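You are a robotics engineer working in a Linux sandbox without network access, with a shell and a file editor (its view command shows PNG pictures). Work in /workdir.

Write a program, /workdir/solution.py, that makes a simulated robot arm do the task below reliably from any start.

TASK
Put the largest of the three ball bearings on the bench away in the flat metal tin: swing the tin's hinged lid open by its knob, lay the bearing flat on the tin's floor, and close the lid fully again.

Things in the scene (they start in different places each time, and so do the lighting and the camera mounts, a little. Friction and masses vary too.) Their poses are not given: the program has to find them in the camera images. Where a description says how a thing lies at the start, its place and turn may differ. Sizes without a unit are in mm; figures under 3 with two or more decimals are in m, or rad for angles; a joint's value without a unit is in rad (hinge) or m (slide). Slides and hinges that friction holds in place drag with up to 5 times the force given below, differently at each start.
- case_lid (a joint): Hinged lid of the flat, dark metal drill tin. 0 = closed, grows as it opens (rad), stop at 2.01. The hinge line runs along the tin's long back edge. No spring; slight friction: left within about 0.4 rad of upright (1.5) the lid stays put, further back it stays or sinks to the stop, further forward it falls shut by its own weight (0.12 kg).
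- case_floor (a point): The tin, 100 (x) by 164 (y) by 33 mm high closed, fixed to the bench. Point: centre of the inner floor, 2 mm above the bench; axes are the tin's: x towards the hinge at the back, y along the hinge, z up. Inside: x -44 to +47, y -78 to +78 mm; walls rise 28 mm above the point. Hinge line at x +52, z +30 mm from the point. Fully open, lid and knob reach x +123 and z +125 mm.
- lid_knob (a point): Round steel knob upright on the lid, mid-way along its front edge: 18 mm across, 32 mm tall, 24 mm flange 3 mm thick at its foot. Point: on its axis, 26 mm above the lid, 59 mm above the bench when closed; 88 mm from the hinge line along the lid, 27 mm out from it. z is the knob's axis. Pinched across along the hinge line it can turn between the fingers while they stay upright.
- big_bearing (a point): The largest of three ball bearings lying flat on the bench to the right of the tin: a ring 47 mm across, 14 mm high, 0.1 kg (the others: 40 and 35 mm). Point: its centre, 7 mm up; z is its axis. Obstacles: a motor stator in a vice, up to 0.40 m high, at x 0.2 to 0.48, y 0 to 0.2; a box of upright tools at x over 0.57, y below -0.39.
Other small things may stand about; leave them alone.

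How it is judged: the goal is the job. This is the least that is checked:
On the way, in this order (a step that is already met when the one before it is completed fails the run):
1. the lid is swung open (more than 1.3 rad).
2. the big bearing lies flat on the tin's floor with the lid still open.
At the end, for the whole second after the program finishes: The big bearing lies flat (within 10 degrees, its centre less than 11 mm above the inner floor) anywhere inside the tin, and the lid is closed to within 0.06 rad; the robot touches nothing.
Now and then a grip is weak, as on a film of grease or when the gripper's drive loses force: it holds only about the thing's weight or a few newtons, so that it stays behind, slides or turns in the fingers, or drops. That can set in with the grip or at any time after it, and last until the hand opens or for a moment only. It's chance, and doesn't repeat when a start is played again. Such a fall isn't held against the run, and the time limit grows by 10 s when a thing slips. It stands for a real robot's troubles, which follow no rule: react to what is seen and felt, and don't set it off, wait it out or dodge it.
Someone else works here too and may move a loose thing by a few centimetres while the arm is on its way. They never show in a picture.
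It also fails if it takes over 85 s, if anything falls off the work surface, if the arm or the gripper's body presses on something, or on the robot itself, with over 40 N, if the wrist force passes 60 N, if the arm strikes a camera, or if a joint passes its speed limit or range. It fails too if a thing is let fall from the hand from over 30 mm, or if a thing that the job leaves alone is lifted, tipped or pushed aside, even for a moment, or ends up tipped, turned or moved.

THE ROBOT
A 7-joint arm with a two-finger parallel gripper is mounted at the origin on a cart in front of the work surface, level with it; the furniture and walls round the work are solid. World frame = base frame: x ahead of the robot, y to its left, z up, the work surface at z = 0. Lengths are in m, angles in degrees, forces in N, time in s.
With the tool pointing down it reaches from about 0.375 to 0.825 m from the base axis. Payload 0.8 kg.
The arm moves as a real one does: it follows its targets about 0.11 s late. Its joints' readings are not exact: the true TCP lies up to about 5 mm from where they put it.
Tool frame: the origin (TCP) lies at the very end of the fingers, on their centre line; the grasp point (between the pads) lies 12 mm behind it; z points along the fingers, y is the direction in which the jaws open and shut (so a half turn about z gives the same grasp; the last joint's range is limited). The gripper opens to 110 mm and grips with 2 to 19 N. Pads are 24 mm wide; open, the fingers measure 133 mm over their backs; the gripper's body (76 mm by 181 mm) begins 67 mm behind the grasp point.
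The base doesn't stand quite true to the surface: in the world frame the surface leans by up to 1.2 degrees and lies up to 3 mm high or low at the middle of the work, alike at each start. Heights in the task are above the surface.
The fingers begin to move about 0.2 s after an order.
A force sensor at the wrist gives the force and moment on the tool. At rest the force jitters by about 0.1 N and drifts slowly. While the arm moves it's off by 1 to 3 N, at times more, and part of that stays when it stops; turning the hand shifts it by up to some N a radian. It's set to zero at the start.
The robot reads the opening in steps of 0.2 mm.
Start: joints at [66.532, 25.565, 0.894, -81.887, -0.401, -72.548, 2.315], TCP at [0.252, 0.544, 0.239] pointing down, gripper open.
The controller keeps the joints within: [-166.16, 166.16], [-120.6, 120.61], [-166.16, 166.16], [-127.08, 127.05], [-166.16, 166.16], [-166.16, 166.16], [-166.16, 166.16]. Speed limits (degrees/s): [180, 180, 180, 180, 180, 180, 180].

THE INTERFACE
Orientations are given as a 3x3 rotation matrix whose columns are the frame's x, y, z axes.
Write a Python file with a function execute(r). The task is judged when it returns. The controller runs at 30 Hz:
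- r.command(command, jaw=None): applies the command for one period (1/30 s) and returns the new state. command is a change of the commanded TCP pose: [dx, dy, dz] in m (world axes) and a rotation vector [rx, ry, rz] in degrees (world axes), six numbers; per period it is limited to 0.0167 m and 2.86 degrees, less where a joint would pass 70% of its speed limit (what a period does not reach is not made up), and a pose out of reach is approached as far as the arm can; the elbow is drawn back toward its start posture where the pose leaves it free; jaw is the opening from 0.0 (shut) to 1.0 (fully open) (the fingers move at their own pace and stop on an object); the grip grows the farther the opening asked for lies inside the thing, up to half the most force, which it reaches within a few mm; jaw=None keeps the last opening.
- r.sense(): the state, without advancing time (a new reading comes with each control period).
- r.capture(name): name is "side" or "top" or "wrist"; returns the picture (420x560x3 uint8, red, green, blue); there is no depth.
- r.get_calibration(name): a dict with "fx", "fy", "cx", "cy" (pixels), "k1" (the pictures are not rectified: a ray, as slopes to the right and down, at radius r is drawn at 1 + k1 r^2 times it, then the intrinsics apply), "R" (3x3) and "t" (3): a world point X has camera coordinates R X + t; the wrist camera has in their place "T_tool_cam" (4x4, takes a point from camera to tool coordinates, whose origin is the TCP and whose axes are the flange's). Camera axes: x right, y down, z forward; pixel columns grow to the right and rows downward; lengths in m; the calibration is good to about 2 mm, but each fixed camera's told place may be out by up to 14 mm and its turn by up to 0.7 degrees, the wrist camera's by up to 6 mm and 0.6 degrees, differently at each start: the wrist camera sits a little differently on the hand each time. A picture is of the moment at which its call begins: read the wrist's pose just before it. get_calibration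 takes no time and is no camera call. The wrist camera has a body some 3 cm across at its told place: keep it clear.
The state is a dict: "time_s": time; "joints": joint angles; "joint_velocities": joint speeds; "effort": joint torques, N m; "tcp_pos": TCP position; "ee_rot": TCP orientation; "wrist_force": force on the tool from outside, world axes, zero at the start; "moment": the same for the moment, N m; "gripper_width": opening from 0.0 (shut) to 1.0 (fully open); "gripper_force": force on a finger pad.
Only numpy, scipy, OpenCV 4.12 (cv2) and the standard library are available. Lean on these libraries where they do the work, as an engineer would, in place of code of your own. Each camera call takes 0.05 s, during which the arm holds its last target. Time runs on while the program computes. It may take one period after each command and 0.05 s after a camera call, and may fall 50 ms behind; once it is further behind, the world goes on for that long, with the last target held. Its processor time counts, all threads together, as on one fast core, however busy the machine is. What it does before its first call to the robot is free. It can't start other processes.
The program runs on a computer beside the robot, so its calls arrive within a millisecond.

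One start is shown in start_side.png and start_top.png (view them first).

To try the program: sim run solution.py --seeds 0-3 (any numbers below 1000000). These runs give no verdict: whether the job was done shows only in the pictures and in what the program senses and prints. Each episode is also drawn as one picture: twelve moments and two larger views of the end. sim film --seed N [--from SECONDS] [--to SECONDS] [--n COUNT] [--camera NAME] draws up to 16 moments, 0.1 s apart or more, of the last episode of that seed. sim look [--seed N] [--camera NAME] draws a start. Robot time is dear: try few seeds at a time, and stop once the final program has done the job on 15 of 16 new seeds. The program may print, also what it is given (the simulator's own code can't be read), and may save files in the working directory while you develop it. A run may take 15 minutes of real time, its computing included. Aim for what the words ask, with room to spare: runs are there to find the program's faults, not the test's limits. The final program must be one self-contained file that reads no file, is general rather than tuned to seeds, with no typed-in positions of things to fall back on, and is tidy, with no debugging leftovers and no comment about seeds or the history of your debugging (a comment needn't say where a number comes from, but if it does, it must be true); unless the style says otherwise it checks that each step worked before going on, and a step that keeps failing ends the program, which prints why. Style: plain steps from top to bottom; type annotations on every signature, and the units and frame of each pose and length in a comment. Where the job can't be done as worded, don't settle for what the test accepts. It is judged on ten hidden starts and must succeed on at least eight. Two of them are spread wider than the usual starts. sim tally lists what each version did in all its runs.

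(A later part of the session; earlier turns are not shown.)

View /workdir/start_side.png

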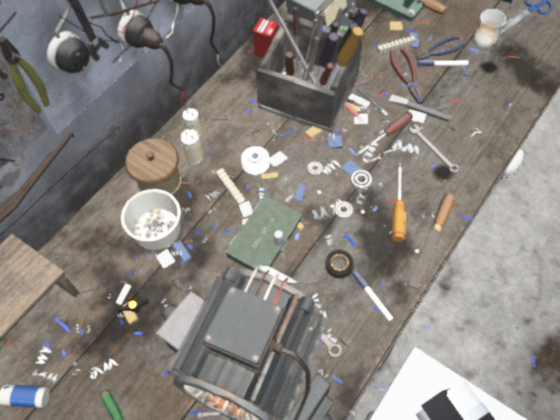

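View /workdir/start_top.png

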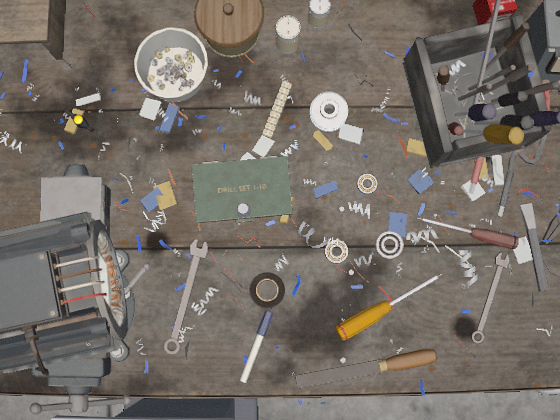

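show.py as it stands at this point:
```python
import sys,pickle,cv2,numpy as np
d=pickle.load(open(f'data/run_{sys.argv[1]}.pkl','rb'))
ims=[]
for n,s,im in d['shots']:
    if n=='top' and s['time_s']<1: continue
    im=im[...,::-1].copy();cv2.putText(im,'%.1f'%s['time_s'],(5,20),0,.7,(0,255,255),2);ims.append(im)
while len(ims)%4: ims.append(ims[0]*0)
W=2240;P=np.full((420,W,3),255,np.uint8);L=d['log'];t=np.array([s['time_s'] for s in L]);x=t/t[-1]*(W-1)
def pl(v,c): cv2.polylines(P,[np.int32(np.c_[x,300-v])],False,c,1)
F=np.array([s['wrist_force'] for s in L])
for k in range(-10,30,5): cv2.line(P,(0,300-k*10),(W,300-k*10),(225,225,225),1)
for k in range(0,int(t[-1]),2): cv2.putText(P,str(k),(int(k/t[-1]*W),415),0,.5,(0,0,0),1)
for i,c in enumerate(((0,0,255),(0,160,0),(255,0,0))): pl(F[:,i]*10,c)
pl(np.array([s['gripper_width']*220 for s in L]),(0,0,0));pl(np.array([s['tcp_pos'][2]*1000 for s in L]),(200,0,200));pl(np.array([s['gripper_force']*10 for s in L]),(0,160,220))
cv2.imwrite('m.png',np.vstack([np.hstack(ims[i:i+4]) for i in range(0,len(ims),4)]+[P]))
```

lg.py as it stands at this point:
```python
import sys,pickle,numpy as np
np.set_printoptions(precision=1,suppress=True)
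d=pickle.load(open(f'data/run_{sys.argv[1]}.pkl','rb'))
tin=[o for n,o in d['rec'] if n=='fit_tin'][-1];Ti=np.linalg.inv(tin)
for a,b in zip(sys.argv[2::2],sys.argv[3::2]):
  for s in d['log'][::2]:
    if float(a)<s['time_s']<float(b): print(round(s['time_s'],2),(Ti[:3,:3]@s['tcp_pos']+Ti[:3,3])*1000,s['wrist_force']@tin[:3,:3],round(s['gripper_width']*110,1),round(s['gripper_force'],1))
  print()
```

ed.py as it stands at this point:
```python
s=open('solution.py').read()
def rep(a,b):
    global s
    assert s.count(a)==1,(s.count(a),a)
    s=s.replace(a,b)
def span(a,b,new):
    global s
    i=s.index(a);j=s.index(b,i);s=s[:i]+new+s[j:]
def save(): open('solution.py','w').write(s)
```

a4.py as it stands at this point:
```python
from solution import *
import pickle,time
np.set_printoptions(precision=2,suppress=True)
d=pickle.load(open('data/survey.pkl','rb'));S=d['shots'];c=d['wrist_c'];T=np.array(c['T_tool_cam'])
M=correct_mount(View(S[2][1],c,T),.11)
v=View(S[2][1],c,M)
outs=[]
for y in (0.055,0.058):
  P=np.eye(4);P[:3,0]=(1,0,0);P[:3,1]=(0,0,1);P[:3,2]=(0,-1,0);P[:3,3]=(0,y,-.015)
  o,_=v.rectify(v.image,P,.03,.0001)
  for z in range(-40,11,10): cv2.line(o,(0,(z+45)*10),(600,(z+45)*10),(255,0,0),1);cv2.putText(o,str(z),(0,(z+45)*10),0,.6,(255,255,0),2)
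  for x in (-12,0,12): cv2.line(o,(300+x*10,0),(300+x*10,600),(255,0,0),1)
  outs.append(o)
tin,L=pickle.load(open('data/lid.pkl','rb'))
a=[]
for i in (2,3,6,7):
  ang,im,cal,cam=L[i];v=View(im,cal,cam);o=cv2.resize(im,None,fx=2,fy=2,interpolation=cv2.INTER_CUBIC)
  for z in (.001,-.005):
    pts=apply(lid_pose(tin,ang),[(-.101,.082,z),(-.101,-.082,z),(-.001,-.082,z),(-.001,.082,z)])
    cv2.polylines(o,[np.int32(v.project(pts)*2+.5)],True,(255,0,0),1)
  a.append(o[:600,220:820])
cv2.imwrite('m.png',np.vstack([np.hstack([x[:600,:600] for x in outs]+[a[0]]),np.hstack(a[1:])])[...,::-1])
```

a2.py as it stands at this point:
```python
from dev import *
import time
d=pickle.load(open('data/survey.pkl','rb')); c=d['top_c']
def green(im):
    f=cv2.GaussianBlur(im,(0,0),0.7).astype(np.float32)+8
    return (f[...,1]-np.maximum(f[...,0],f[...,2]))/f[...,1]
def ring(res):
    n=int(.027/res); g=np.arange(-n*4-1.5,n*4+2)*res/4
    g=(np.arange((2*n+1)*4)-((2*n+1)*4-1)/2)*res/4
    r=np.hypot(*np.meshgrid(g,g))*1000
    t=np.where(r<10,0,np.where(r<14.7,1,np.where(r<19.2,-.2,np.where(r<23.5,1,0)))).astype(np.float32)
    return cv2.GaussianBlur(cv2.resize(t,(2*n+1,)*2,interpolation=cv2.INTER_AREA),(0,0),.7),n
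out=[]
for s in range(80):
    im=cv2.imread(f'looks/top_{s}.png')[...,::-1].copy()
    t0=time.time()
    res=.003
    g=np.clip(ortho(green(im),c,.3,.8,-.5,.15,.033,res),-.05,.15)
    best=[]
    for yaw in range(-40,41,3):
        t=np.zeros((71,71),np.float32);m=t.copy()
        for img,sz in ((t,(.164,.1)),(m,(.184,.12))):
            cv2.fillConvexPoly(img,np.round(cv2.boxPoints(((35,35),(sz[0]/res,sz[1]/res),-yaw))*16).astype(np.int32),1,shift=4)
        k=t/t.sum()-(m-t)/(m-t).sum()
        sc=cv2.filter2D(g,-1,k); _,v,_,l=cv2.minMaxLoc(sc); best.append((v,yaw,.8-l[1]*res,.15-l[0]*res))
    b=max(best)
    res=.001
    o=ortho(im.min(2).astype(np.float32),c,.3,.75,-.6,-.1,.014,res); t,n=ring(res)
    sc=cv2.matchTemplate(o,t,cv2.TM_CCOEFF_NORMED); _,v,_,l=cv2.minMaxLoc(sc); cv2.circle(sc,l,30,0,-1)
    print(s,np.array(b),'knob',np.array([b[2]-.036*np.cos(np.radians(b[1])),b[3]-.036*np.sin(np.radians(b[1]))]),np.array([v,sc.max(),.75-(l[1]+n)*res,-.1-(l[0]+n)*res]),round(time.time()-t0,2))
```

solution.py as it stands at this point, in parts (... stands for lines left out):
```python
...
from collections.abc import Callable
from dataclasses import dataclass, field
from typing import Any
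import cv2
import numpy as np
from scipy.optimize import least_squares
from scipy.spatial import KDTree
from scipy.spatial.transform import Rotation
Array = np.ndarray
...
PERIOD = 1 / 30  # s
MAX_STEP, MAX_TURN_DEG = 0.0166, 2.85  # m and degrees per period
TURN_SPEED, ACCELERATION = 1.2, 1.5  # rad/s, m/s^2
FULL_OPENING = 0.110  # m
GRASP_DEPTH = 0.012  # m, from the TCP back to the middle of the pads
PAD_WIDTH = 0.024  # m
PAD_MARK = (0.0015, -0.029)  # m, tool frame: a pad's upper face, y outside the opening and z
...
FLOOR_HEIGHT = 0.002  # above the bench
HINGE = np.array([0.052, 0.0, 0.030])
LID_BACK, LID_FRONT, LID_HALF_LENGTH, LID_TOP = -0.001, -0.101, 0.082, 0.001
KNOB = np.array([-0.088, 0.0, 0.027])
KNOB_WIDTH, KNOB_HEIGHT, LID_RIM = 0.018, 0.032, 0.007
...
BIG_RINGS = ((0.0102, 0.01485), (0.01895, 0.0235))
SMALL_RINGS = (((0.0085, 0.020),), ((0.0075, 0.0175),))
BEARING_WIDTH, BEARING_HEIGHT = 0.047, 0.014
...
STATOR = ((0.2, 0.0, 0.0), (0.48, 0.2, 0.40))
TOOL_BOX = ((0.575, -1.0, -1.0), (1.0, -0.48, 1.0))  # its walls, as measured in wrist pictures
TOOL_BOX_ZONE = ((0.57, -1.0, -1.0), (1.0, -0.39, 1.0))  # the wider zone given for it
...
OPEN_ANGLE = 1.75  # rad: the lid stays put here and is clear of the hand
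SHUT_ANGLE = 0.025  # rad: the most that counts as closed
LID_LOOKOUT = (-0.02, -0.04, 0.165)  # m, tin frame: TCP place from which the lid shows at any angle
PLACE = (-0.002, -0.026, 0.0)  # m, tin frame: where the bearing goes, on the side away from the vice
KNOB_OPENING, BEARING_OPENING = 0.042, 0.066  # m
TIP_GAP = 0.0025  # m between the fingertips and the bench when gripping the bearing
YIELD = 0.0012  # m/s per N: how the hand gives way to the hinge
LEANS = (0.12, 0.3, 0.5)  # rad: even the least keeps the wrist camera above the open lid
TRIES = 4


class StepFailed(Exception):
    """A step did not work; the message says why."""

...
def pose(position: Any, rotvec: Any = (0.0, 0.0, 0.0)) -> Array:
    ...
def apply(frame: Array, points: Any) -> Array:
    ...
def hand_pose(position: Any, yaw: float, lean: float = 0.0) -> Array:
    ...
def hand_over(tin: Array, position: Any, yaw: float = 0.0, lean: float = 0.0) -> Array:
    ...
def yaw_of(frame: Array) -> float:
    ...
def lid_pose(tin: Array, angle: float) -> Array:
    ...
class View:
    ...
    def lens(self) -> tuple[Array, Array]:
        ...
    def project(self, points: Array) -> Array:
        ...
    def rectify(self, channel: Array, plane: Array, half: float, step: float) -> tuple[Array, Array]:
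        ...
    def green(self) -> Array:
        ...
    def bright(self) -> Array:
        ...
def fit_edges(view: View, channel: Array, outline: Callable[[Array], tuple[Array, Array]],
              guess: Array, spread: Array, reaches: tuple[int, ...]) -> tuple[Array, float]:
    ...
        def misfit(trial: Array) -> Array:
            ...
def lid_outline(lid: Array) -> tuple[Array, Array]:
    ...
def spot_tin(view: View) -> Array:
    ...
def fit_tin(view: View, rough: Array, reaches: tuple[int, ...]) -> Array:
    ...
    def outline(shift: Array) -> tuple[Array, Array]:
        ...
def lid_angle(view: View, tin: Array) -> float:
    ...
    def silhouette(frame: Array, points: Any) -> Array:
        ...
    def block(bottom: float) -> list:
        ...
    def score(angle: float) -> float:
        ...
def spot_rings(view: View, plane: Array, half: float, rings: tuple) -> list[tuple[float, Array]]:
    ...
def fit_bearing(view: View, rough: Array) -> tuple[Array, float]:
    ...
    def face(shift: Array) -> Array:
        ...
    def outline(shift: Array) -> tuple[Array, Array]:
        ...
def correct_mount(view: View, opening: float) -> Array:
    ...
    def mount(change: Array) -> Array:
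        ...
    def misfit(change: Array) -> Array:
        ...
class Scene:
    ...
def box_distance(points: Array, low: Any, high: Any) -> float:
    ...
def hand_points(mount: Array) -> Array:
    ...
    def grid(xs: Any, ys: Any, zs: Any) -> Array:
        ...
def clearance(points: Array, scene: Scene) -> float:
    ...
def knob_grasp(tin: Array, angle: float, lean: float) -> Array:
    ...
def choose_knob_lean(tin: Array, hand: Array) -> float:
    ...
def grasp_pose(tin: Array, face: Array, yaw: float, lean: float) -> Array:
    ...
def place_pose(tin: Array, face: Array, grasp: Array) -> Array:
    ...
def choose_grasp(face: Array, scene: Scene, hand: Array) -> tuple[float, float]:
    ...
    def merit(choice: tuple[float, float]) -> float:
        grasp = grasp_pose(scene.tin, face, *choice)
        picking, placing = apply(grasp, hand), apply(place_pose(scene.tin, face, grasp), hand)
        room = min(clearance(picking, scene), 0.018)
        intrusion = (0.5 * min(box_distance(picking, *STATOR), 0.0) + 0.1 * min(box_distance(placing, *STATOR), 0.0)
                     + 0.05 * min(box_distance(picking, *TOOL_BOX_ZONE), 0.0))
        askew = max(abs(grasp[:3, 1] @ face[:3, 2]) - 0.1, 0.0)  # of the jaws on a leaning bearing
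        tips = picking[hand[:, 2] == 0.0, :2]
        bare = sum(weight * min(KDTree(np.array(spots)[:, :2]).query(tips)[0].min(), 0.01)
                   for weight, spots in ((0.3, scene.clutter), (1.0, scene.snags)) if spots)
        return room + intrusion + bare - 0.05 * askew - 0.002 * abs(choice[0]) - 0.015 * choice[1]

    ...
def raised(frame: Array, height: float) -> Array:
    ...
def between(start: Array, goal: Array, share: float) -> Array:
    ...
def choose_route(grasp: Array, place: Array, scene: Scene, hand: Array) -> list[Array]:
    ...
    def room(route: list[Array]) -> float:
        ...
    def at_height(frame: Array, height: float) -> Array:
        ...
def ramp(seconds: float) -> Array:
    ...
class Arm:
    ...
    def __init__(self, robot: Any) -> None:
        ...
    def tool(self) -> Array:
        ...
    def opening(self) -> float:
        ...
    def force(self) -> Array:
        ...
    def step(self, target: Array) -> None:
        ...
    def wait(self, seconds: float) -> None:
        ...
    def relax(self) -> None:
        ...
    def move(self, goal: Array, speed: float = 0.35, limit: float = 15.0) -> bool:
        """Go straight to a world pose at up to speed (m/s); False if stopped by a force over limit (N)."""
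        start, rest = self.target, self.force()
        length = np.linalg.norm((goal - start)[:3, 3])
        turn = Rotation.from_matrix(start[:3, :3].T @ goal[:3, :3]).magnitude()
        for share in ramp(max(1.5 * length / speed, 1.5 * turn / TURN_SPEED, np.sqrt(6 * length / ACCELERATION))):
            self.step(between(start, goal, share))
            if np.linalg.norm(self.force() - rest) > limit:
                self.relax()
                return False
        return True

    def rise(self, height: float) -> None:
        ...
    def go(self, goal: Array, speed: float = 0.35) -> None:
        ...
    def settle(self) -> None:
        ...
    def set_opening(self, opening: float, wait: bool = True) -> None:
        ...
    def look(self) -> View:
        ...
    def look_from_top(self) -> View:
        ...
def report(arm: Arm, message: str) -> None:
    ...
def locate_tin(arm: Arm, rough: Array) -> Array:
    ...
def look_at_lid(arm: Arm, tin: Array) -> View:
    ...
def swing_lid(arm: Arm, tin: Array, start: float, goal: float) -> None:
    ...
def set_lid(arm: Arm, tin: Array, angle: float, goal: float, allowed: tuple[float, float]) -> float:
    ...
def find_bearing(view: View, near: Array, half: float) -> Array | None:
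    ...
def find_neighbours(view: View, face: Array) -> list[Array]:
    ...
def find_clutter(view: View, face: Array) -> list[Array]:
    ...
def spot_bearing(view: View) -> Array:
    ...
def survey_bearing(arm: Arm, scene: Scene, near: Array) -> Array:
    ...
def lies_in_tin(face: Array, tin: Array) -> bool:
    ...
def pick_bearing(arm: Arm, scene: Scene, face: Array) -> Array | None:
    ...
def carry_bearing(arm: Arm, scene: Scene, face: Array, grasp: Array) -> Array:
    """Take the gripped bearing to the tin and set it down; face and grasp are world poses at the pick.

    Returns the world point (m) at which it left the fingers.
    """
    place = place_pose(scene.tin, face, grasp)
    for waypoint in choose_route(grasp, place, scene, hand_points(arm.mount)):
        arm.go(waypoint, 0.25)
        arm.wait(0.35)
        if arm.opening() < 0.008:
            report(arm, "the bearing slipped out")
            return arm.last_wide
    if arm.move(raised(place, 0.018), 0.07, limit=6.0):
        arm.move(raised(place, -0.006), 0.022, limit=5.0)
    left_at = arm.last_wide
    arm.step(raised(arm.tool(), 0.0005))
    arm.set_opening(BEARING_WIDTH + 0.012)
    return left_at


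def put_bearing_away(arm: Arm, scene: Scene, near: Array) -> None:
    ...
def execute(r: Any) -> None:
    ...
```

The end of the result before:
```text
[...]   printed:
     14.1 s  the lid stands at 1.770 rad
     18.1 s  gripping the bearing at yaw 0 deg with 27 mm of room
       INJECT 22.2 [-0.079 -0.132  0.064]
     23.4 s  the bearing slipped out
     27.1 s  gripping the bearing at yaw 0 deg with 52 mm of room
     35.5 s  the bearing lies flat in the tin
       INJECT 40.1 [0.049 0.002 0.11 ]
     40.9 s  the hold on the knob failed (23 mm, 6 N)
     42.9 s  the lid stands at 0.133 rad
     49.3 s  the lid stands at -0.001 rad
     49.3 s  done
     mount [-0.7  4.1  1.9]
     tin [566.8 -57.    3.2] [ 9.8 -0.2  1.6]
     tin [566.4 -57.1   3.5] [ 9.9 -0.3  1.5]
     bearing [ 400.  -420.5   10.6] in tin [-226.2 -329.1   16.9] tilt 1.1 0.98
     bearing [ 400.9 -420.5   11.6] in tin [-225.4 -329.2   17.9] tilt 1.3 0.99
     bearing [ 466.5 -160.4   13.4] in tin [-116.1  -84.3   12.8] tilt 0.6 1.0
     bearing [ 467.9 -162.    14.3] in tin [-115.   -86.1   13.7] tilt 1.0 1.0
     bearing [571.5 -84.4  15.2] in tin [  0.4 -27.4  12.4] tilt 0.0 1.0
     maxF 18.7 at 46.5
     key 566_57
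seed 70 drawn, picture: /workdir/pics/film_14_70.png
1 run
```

```bash
cd /workdir; python3 show.py 527_60; python3 lg.py 527_60 35.5 38.8; sim film --seed 78 --from 35.5 --to 38.7 --n 8 --camera wrist
```

View /workdir/m.png

View /workdir/pics/film_13_78.png

```text
35.53 [ -0.6 -25.   60.2] [-0.3 -0.5 -0.6] 46.6 9.5
35.6 [ -0.6 -25.1  59.9] [-0.2 -0.6 -0.6] 46.6 9.5
35.67 [ -0.8 -25.2  59.6] [-0.2 -0.3 -0.8] 46.6 9.5
35.73 [ -1.  -25.6  59.4] [-0.  -0.3 -0.6] 46.6 9.5
35.8 [ -1.2 -26.3  59. ] [-0.3 -0.4 -0.7] 46.6 9.5
35.87 [ -0.9 -27.4  58. ] [-0.2 -0.7 -0.9] 46.6 9.5
35.93 [ -0.1 -28.1  56. ] [-0.1 -0.5 -0.4] 46.6 9.5
36.0 [  1.3 -28.2  53.3] [ 0.  -0.6 -0.2] 46.6 9.5
36.07 [  1.6 -28.1  49.3] [ 0.2 -0.4 -0.6] 46.6 9.5
36.13 [  0.8 -27.7  44.5] [-0.1  0.6 -0.5] 46.6 9.5
36.2 [ -0.  -27.4  39.5] [-0.6  0.  -0.3] 46.6 9.5
36.27 [ -0.6 -27.1  34.7] [-0.2 -0.3 -0.6] 46.6 9.5
36.33 [ -0.9 -26.9  30.5] [ 0.1 -0.5 -0.7] 46.6 9.5
36.4 [ -1.2 -26.8  26.9] [-0.3 -0.6 -0.9] 46.6 9.5
36.47 [ -1.3 -26.7  24. ] [-0.3 -0.4 -1. ] 46.6 9.5
36.53 [ -1.4 -26.7  22.3] [-0.7 -0.5 -1.3] 46.6 9.5
36.6 [ -1.4 -26.6  21.6] [-0.3 -0.6 -1.1] 46.6 9.5
36.67 [ -1.2 -26.6  21.5] [-0.4 -0.5 -1. ] 46.6 9.5
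36.73 [ -1.1 -26.6  21.4] [-0.4 -0.5 -0.8] 46.6 9.5
36.8 [ -1.  -26.5  20.9] [-0.5 -0.4 -0.6] 46.6 9.5
36.87 [ -1.1 -26.4  20.1] [-0.5 -0.6 -0.7] 46.6 9.5
36.93 [ -1.1 -26.3  19.2] [-0.4 -0.6 -0.9] 46.6 9.5
37.0 [ -1.2 -26.4  18.2] [-0.3 -0.3 -0.7] 46.6 9.5
37.07 [ -1.3 -26.4  17.1] [-0.5 -0.3 -0.6] 46.6 9.5
37.13 [ -1.3 -26.6  15.9] [-0.5 -0.3 -0.4] 46.6 9.5
37.2 [ -1.3 -26.6  14.6] [-0.3 -0.3 -0.3] 46.6 9.5
37.27 [ -1.3 -26.6  13.3] [ 0.  -0.2 -0.8] 46.6 9.5
37.33 [ -1.4 -26.7  11.9] [-0.3 -0.5 -0.5] 46.6 9.5
37.4 [ -1.4 -26.7  10.5] [-0.6 -0.2 -0.6] 46.6 9.5
37.47 [ -1.4 -26.7   9.1] [-0.5 -0.4 -0.9] 46.6 9.5
37.53 [ -1.3 -26.8   7.7] [-0.3 -0.2 -0.8] 46.6 9.5
37.6 [ -1.4 -26.8   6.3] [-0.1 -0.4 -0.8] 46.6 9.5
37.67 [ -1.4 -26.8   5. ] [-0.4 -0.7 -0.8] 46.6 9.5
37.73 [ -1.4 -26.8   3.7] [-0.3 -0.4 -0.9] 46.6 9.5
37.8 [ -1.2 -26.9   2.8] [-1.2 -0.1  3.6] 46.6 9.5
37.87 [ -0.7 -27.1   2.2] [-1.1 -0.1  4.3] 46.8 10.0
37.93 [ -0.4 -27.3   1.9] [-1.2  0.4  7.7] 46.8 12.5
38.0 [ -0.4 -27.3   1.9] [-1.1  0.4  7.7] 46.8 12.5
38.07 [ -0.5 -27.3   1.9] [-0.9  0.7  7.4] 46.8 12.5
38.13 [ -0.4 -27.3   1.9] [-1.4  0.2  7.8] 46.8 12.4
38.2 [ -0.4 -27.3   1.9] [-1.5  0.4  8.1] 46.8 12.5
38.27 [ -0.2 -25.9   1.8] [-3.1  8.1 13.7] 51.6 7.0
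38.33 [ -0.3 -23.2   1.7] [-6.3 10.8 17.8] 56.9 8.8
38.4 [ -0.3 -22.4   1.7] [-6.  11.1 17.9] 58.4 8.8
38.47 [ -0.3 -22.3   1.7] [-5.9 10.9 17.4] 58.8 8.8
38.53 [ -0.3 -22.2   1.7] [-6.1 10.7 17.4] 58.8 8.7
38.6 [ -0.3 -22.3   1.9] [-2.7  6.5  6.7] 58.8 3.6
38.67 [ -0.9 -23.1   3.5] [-0.8 -0.5 -0.5] 59.0 0.0
38.73 [ -0.7 -23.1   4.5] [-1.1 -0.5 -0.9] 59.0 0.0

picture: /workdir/pics/part_2_78.png
```

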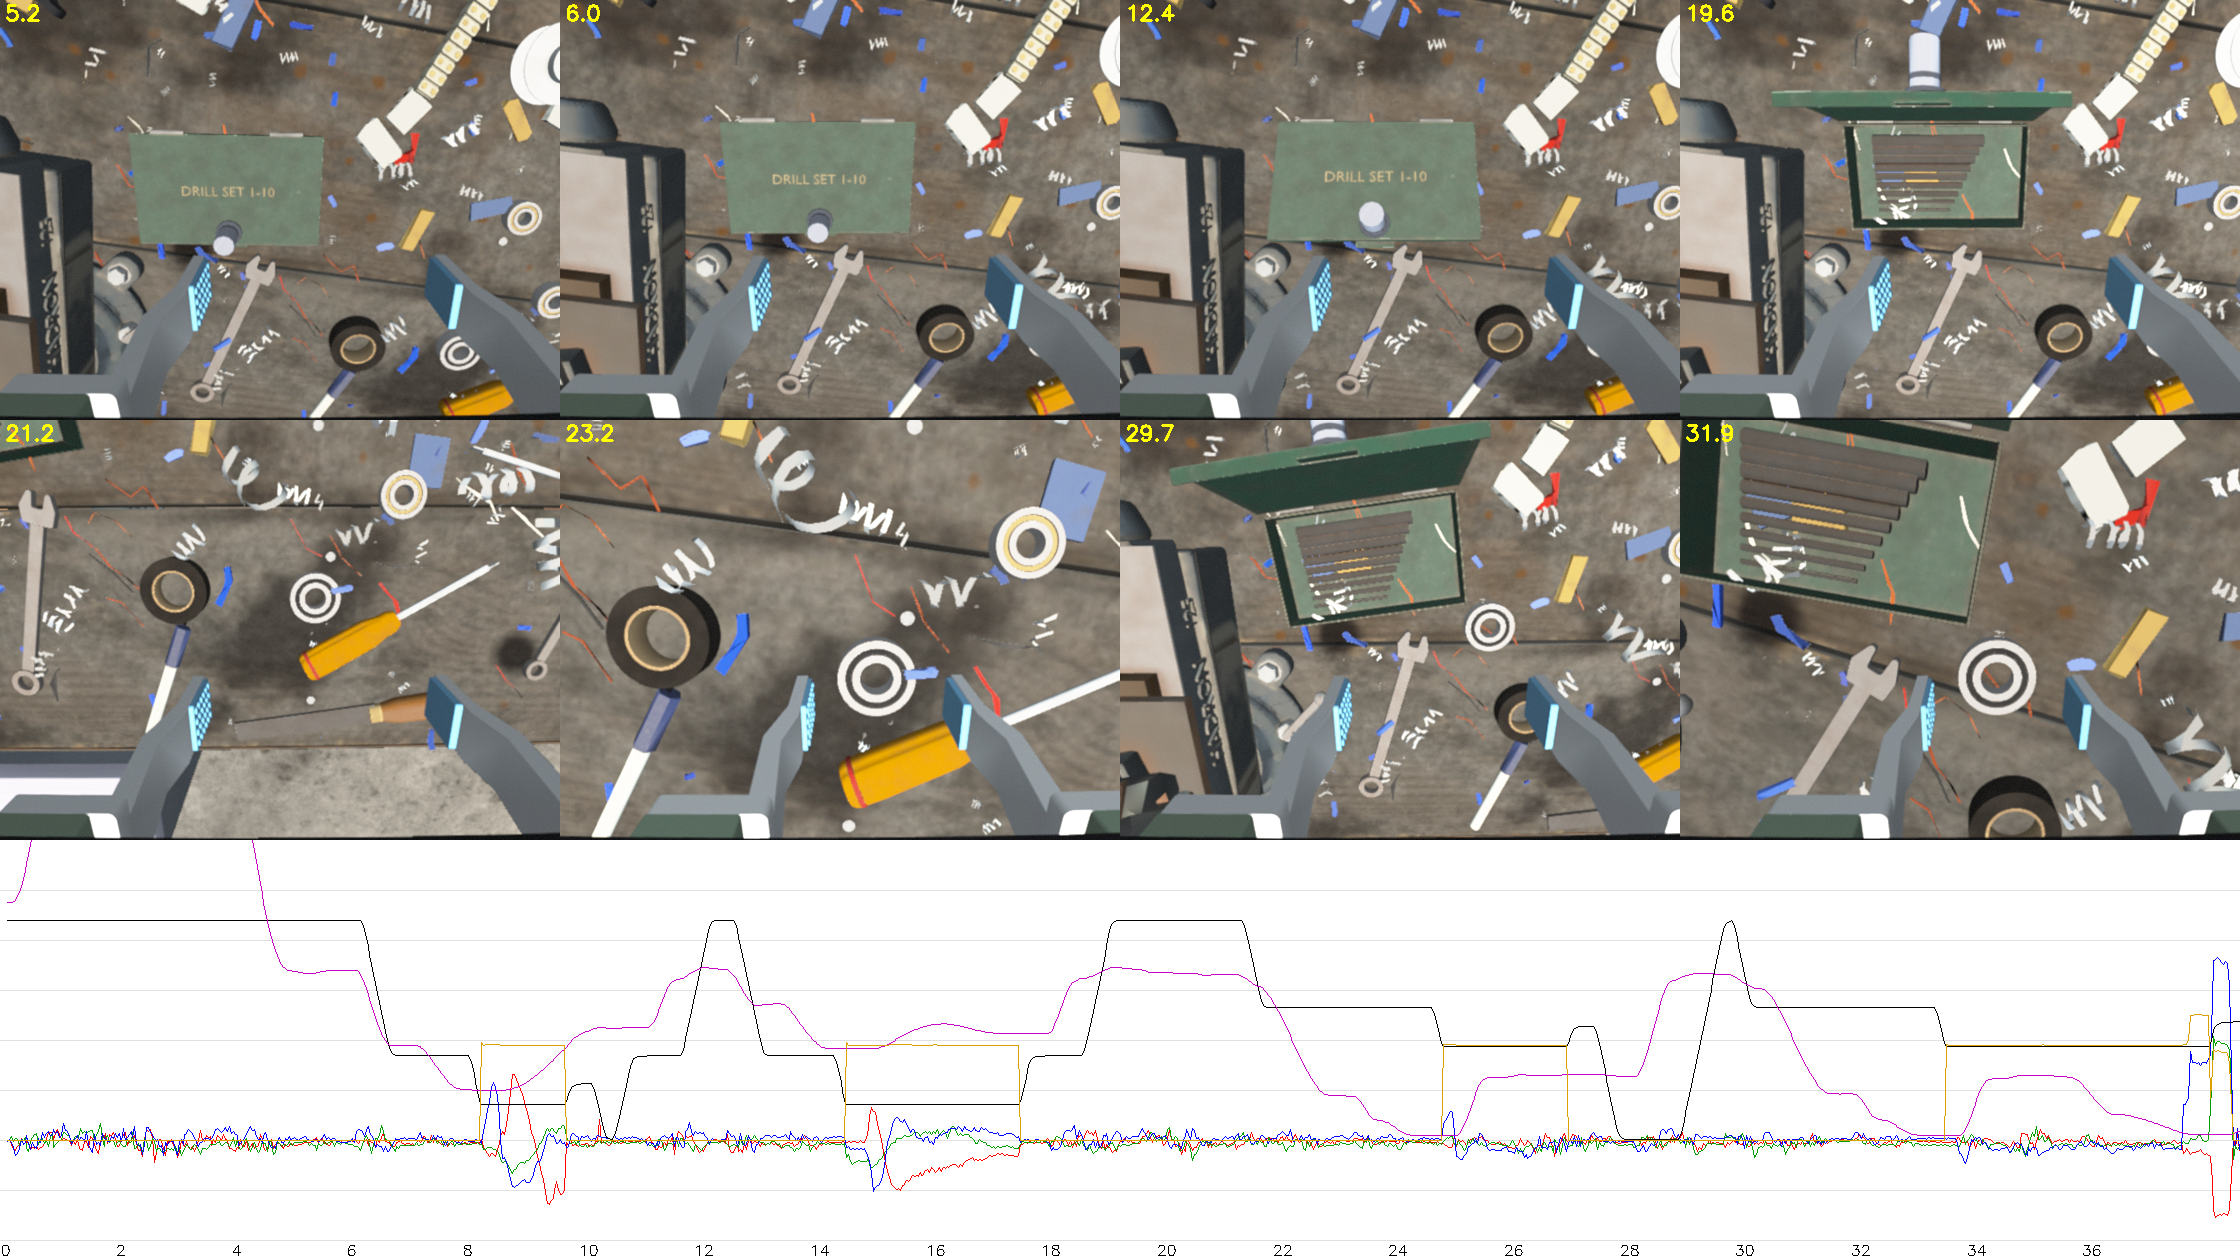

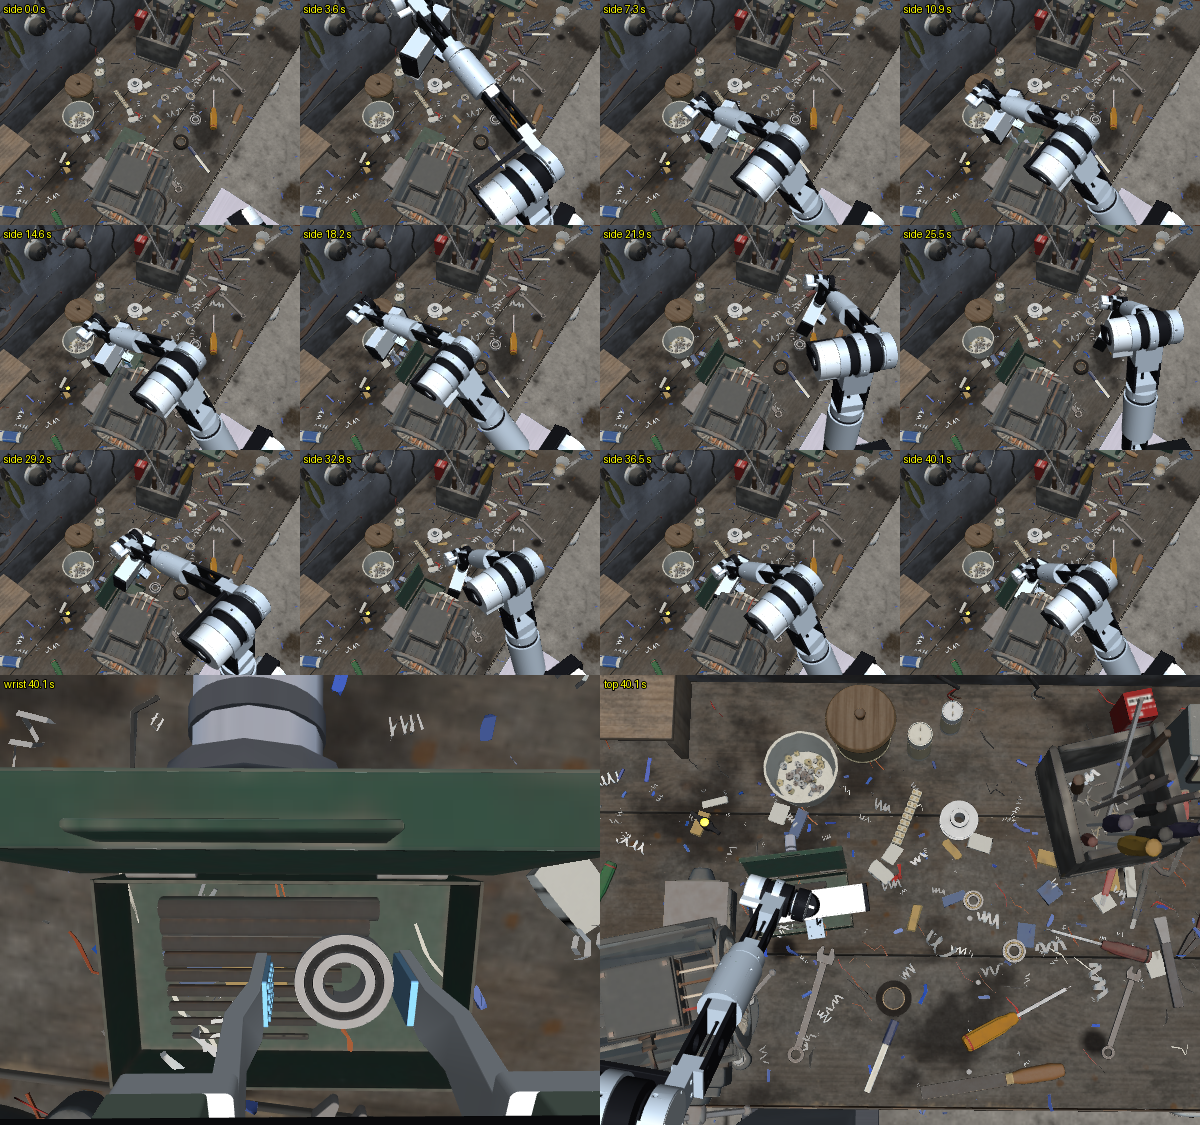

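```bash
cd /workdir; python3 - <<'E'
from ed import *
rep("            if np.linalg.norm(self.force() - rest) > limit:","            if np.linalg.norm(self.force() - rest) > limit and np.linalg.norm(self.force()) > np.linalg.norm(rest):")
rep("    arm.step(raised(arm.tool(), 0.0005))\n","    arm.go(raised(arm.tool(), 0.002))\n")
rep("(0.12, 0.3, 0.5)","(0.18, 0.35, 0.5)")
save()
E
mk(){ cat solution.py wrap.txt inj.txt > trial_inj.py; echo "PLAN=$1" >> trial_inj.py; }
mk "[(47,lambda p,t:p[2]>.05 and p[1]>-.165),(47,lambda p,t:p[2]>.05 and p[1]>-.13 and t>30)]"; sim run trial_inj.py --seeds 0;mk "[(47,lambda p,t:p[2]>.05 and p[1]>-.15)]"; sim run trial_inj.py --seeds 3
```

```text
seed 0: ran (45.25 s)
  peaks (forces smoothed over 0.04 s; joint_speed as a share of its limit): {'wrist_N': 12.89, 'joint_speed': 0.25}
  printed:
     14.0 s  the lid stands at 1.770 rad
     17.5 s  gripping the bearing at yaw 0 deg with 31 mm of room
       INJECT 20.9 [-0.01  -0.163  0.065]
     22.4 s  the bearing slipped out
     26.4 s  gripping the bearing at yaw 0 deg with 25 mm of room
       INJECT 30.0 [ 0.003 -0.025  0.064]
     34.6 s  the bearing lies flat in the tin
     43.9 s  the lid stands at -0.002 rad
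     43.9 s  done
     mount [ 2.1 -2.8  1.6]
     tin [ 539.3 -115.2    3.4] [-11.   -0.1   1. ]
     tin [ 539.1 -115.1    3.4] [-11.1  -0.2   1. ]
     bearing [ 567.3 -354.2    9.6] in tin [  73.7 -229.1    9.9] tilt 0.6 1.0
     bearing [ 567.  -355.3   10.2] in tin [  73.7 -230.2   10.5] tilt 1.6 1.0
     bearing [ 489.8 -263.5   11.3] in tin [ -19.7 -155.    10.6] tilt 1.5 1.0
     bearing [ 490.1 -264.2   12.8] in tin [ -19.4 -155.6   12.1] tilt 1.2 0.98
     bearing [ 533.8 -141.9   14.7] in tin [ -0.1 -27.1  11.8] tilt 0.7 1.0
     maxF 14.2 at 41.6
     key 539_115
seed 0 drawn, picture: /workdir/pics/film_15_0.png
1 run
seed 3: ran (50.46 s, 0.11 s of it while the program computed)
  peaks (forces smoothed over 0.04 s; joint_speed as a share of its limit): {'wrist_N': 12.91, 'joint_speed': 0.44}; upsets: ['bearing_a was moved 25 mm at 4.9 s']
  printed:
     14.1 s  the lid stands at 1.775 rad
     17.6 s  gripping the bearing at yaw 0 deg with 23 mm of room
       INJECT 21.1 [-0.02  -0.149  0.064]
     30.4 s  gripping the bearing at yaw 70 deg with 20 mm of room
     39.7 s  the bearing lies flat in the tin
     49.0 s  the lid stands at -0.000 rad
     49.0 s  done
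     mount [-1.4 -1.1  2.3]
     tin [ 564.3 -111.6    2.5] [ 1.7 -0.   1.1]
     tin [ 564.3 -111.6    2.5] [ 1.8 -0.1  1.1]
     bearing [ 531.  -373.1   10.4] in tin [ -41.2 -260.2   12.9] tilt 0.6 1.0
     bearing [ 531.  -373.7   10.8] in tin [ -41.3 -260.8   13.3] tilt 1.4 1.0
     bearing [ 555.3 -243.1   10.6] in tin [ -13.  -131.    10.7] tilt 0.8 0.99
     bearing [ 557.2 -243.7   11.9] in tin [ -11.1 -131.7   12. ] tilt 1.2 0.99
     bearing [ 562.9 -138.9   15. ] in tin [ -2.2 -27.   13. ] tilt 1.3 1.0
     maxF 13.4 at 46.8
     key 564_111
seed 3 drawn, picture: /workdir/pics/film_16_3.png
1 run
```

```bash
cd /workdir; mk(){ cat solution.py wrap.txt inj.txt > trial_inj.py; echo "PLAN=$1" >> trial_inj.py; }
mk "[(47,lambda p,t:p[2]>.05 and p[1]>-.135)]"; sim run trial_inj.py --seeds 0;  python3 show.py 539_115; cp m.png m2.png; mk "[(47,lambda p,t:p[2]>.05 and p[1]>-.125)]"; sim run trial_inj.py --seeds 3; python3 show.py 564_111
```

```text
seed 0: ran (37.42 s)
  peaks (forces smoothed over 0.04 s; joint_speed as a share of its limit): {'wrist_N': 13.79, 'joint_speed': 0.25}
  printed:
     14.0 s  the lid stands at 1.770 rad
     17.5 s  gripping the bearing at yaw 0 deg with 31 mm of room
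       INJECT 21.6 [-0.016 -0.13   0.062]
     26.8 s  the bearing lies flat in the tin
     36.1 s  the lid stands at -0.002 rad
     36.1 s  done
     mount [ 2.1 -2.8  1.6]
     tin [ 539.3 -115.2    3.4] [-11.   -0.1   1. ]
     tin [ 539.1 -115.1    3.4] [-11.1  -0.2   1. ]
     bearing [ 567.3 -354.2    9.6] in tin [  73.7 -229.1    9.9] tilt 0.6 1.0
     bearing [ 567.  -355.3   10.2] in tin [  73.7 -230.2   10.5] tilt 1.6 1.0
     bearing [ 523.2 -165.5   14.2] in tin [ -5.9 -52.4  11.7] tilt 0.9 1.0
     maxF 15.1 at 33.8
     key 539_115
seed 0 drawn, picture: /workdir/pics/film_17_0.png
1 run
seed 3: ran (36.98 s)
  peaks (forces smoothed over 0.04 s; joint_speed as a share of its limit): {'wrist_N': 16.17, 'joint_speed': 0.26}; upsets: ['bearing_a was moved 25 mm at 4.8 s']
  printed:
     14.1 s  the lid stands at 1.775 rad
     17.5 s  gripping the bearing at yaw 0 deg with 23 mm of room
       INJECT 21.1 [-0.016 -0.125  0.063]
     26.3 s  the bearing lies flat in the tin
     35.6 s  the lid stands at -0.001 rad
     35.6 s  done
     mount [-1.4 -1.1  2.3]
     tin [ 564.4 -111.6    2.6] [ 1.7 -0.1  1. ]
     tin [ 564.3 -111.6    2.5] [ 1.8 -0.1  1. ]
     bearing [ 531.  -373.2   10.1] in tin [ -41.4 -260.3   12.1] tilt 0.9 1.0
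     bearing [ 531.  -373.7   10.6] in tin [ -41.4 -260.8   12.7] tilt 1.3 1.0
     bearing [ 560.1 -167.3   13.8] in tin [ -5.9 -55.4  12.3] tilt 0.5 1.0
     maxF 16.5 at 24.5
     key 564_111
seed 3 drawn, picture: /workdir/pics/film_18_3.png
1 run
```

```bash
cd /workdir; mk(){ cat solution.py wrap.txt inj.txt > trial_inj.py; echo "PLAN=$1" >> trial_inj.py; }
mk "[(47,lambda p,t:p[2]>.05 and p[1]>-.15)]"; sim run trial_inj.py --seeds 0;  python3 show.py 539_115
```

View /workdir/m.png

```text
seed 0: ran (58.05 s, 0.07 s of it while the program computed)
  peaks (forces smoothed over 0.04 s; joint_speed as a share of its limit): {'wrist_N': 14.04, 'joint_speed': 0.44}
  printed:
     14.0 s  the lid stands at 1.770 rad
     17.5 s  gripping the bearing at yaw 0 deg with 31 mm of room
     21.3 s  the bearing slipped out
     25.9 s  gripping the bearing at yaw 80 deg with 51 mm of room
       INJECT 29.1 [ 0.006 -0.149  0.065]
     30.8 s  the bearing slipped out
     35.8 s  gripping the bearing at yaw 90 deg with 11 mm of room
     47.3 s  the bearing lies flat in the tin
     56.6 s  the lid stands at -0.002 rad
     56.6 s  done
     mount [ 2.1 -2.8  1.6]
     tin [ 539.3 -115.2    3.4] [-11.   -0.1   1. ]
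     tin [ 539.1 -115.1    3.4] [-11.1  -0.2   1. ]
     bearing [ 567.3 -354.2    9.6] in tin [  73.7 -229.1    9.9] tilt 0.6 1.0
     bearing [ 567.  -355.3   10.2] in tin [  73.7 -230.2   10.5] tilt 1.6 1.0
     bearing [ 508.  -277.9   11. ] in tin [   0.8 -165.6   10.4] tilt 1.4 1.0
     bearing [ 508.8 -280.3   12.2] in tin [   2.1 -167.8   11.6] tilt 1.6 1.0
     bearing [ 519.4 -221.7   11.9] in tin [   1.2 -108.2   10.3] tilt 1.9 0.96
     bearing [ 520.8 -223.3   12.6] in tin [   2.9 -109.5   11. ] tilt 1.4 0.96
     bearing [ 530.6 -140.5   15.1] in tin [ -3.5 -26.3  12.2] tilt 2.0 1.0
     maxF 15.6 at 54.3
     key 539_115
seed 0 drawn, picture: /workdir/pics/film_19_0.png
1 run
```

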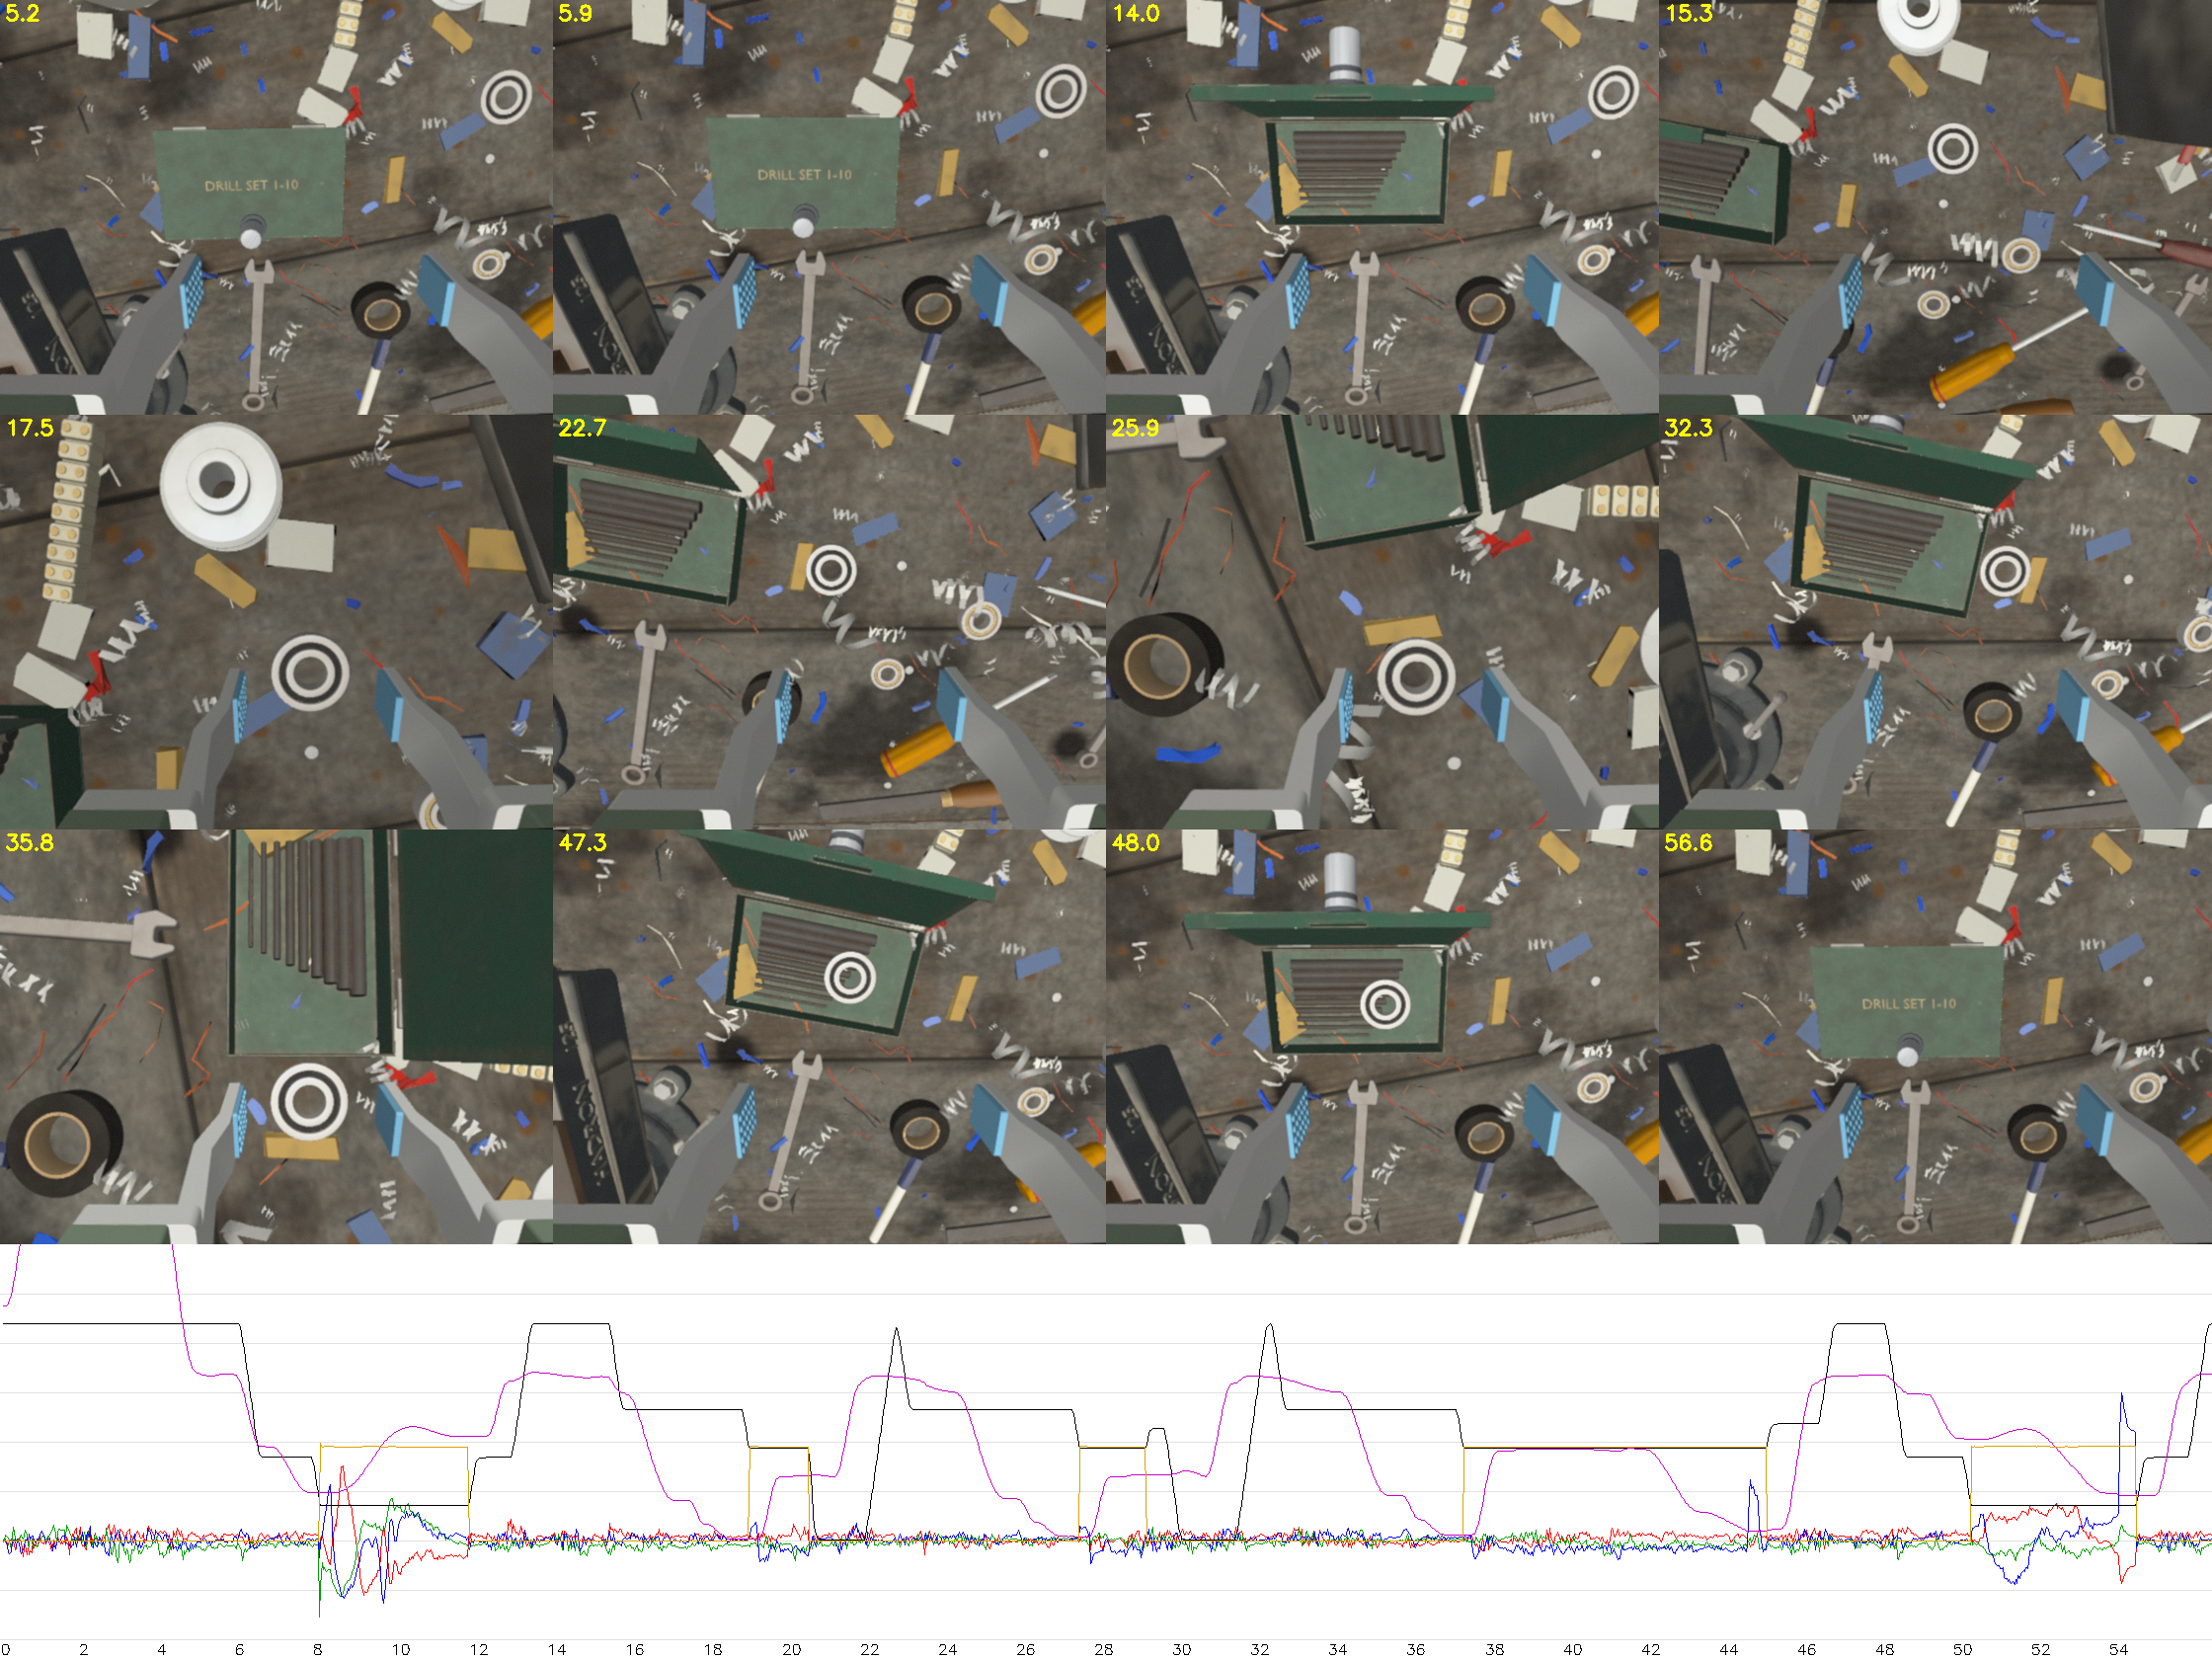

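```bash
cd /workdir; python3 - <<'E'
from ed import *
rep("((0.3, scene.clutter)","((0.2, scene.clutter)")
save()
E
python3 - <<'E'
from solution import *
import pickle,glob
np.set_printoptions(precision=1,suppress=True)
for f in sorted(glob.glob('data/run_[0-9]*.pkl')):
    d=pickle.load(open(f,'rb'));c=d['cal']['wrist'];T=np.array(c['T_tool_cam']);ms=[]
    for n,s,im in d['shots']:
        if n=='wrist' and s['gripper_width']>.99:
            try: ms.append((correct_mount(View(im,c,T),s['gripper_width']*.11)-T)[:3,3]*1000)
            except StepFailed: print('FAIL')
    tin=[o for n,o in d['rec'] if n=='fit_tin'][-1];M=d['rec'][0][1];n,s,im=d['shots'][2];P=pose(s['tcp_pos']);P[:3,:3]=s['ee_rot'];v=View(im,c,P@M)
    t=v.green()/(v.bright()+15);uv=v.project(apply(tin,[(x,y,.031) for x in (-.02,.02,.035) for y in (-.06,-.03,.03,.06)])).astype(int)
    print(f,np.mean(ms,0),np.ptp(ms,axis=0),'tint %.3f %.3f'%(np.median(t),np.median(t[uv[:,1],uv[:,0]])-np.median(t)))
d=pickle.load(open('data/survey.pkl','rb'));tc=pose(d['top_c']['t']);tc[:3,:3]=d['top_c']['R'];out=[]
for s in range(80):
    v=View(cv2.imread(f'looks/top_{s}.png')[...,::-1].copy(),d['top_c'],np.linalg.inv(tc));tin=spot_tin(v);r=spot_rings(v,pose((.52,-.26,.014)),.32,BIG_RINGS)
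    t=v.green()/(v.bright()+15);uv=v.project(apply(tin,[(x,y,.031) for x in (-.02,.02,.035) for y in (-.06,-.03,.03,.06)])).astype(int)
    out.append((r[0][0],r[1][0],np.median(t[uv[:,1],uv[:,0]])-np.median(t)))
np.set_printoptions(precision=3);print(np.min(out,0),np.max(out,0),np.argmin(out,0))
E
mk(){ cat solution.py wrap.txt inj.txt > trial_inj.py; echo "PLAN=$1" >> trial_inj.py; }
mk "[(47,lambda p,t:p[2]>.05 and p[1]>-.143)]"; cat >> trial_inj.py <<'E'
_fb=find_bearing;_c=[0]
def find_bearing(*a):
    _c[0]+=1
    return None if _c[0]==1 else _fb(*a)
E
sim run trial_inj.py --seeds 23
```

```text
data/run_486_250.pkl [ 2.4  2.9 -3. ] [0.4 0.1 0.1] tint -0.022 0.158
data/run_527_60.pkl [ 3.  -5.  -0.9] [0.1 0.2 0.3] tint -0.021 0.139
data/run_539_115.pkl [ 2.1 -2.8  1.6] [0.2 0.  0. ] tint -0.012 0.135
data/run_564_111.pkl [-1.4 -1.1  2.3] [0.2 0.  0.1] tint -0.015 0.137
data/run_566_57.pkl [-0.7  4.1  1.9] [0.2 0.  0.1] tint -0.014 0.134
data/run_567_64.pkl [-2.  -1.1 -4.9] [0.3 0.1 0.1] tint -0.008 0.136
data/run_577_66.pkl [1.2 3.  0.9] [0.1 0.1 0.1] tint -0.011 0.160
data/run_580_68.pkl [-4.4 -0.9  4.4] [0.2 0.  0.1] tint -0.020 0.136
[0.676 0.365 0.109] [0.93  0.474 0.142] [37 16 49]
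seed 23: ran (42.38 s)
  peaks (forces smoothed over 0.04 s; joint_speed as a share of its limit): {'wrist_N': 11.91, 'joint_speed': 0.4}; upsets: ['bearing_a was moved 27 mm at 5.1 s']
  printed:
      5.3 s  the finger pads do not show in the wrist picture; using the camera's told place
     14.1 s  the lid stands at 1.755 rad
     15.4 s  the bearing is not where it was; looking from the top camera
     22.8 s  gripping the bearing at yaw 50 deg with 12 mm of room
       INJECT 26.4 [ 0.006 -0.135  0.062]
     31.8 s  the bearing lies flat in the tin
     41.0 s  the lid stands at 0.003 rad
     41.0 s  done
     tin [ 541.1 -126.6    7.6] [-9.1 -0.1  0.3]
     tin [ 541.  -126.8    7.3] [-9.1 -0.3  0.4]
     bearing [ 499.7 -393.9   16.1] in tin [   1.7 -270.2   10.7] tilt 0.8 0.65
     bearing [ 501.3 -394.4   15.7] in tin [   3.4 -270.4   10.3] tilt 1.7 0.61
     bearing [ 538.2 -141.2   19.7] in tin [ -0.4 -14.5  12.5] tilt 0.6 0.98
     maxF 13.2 at 38.8
     key 540_126
seed 23 drawn, picture: /workdir/pics/film_20_23.png
1 run
```

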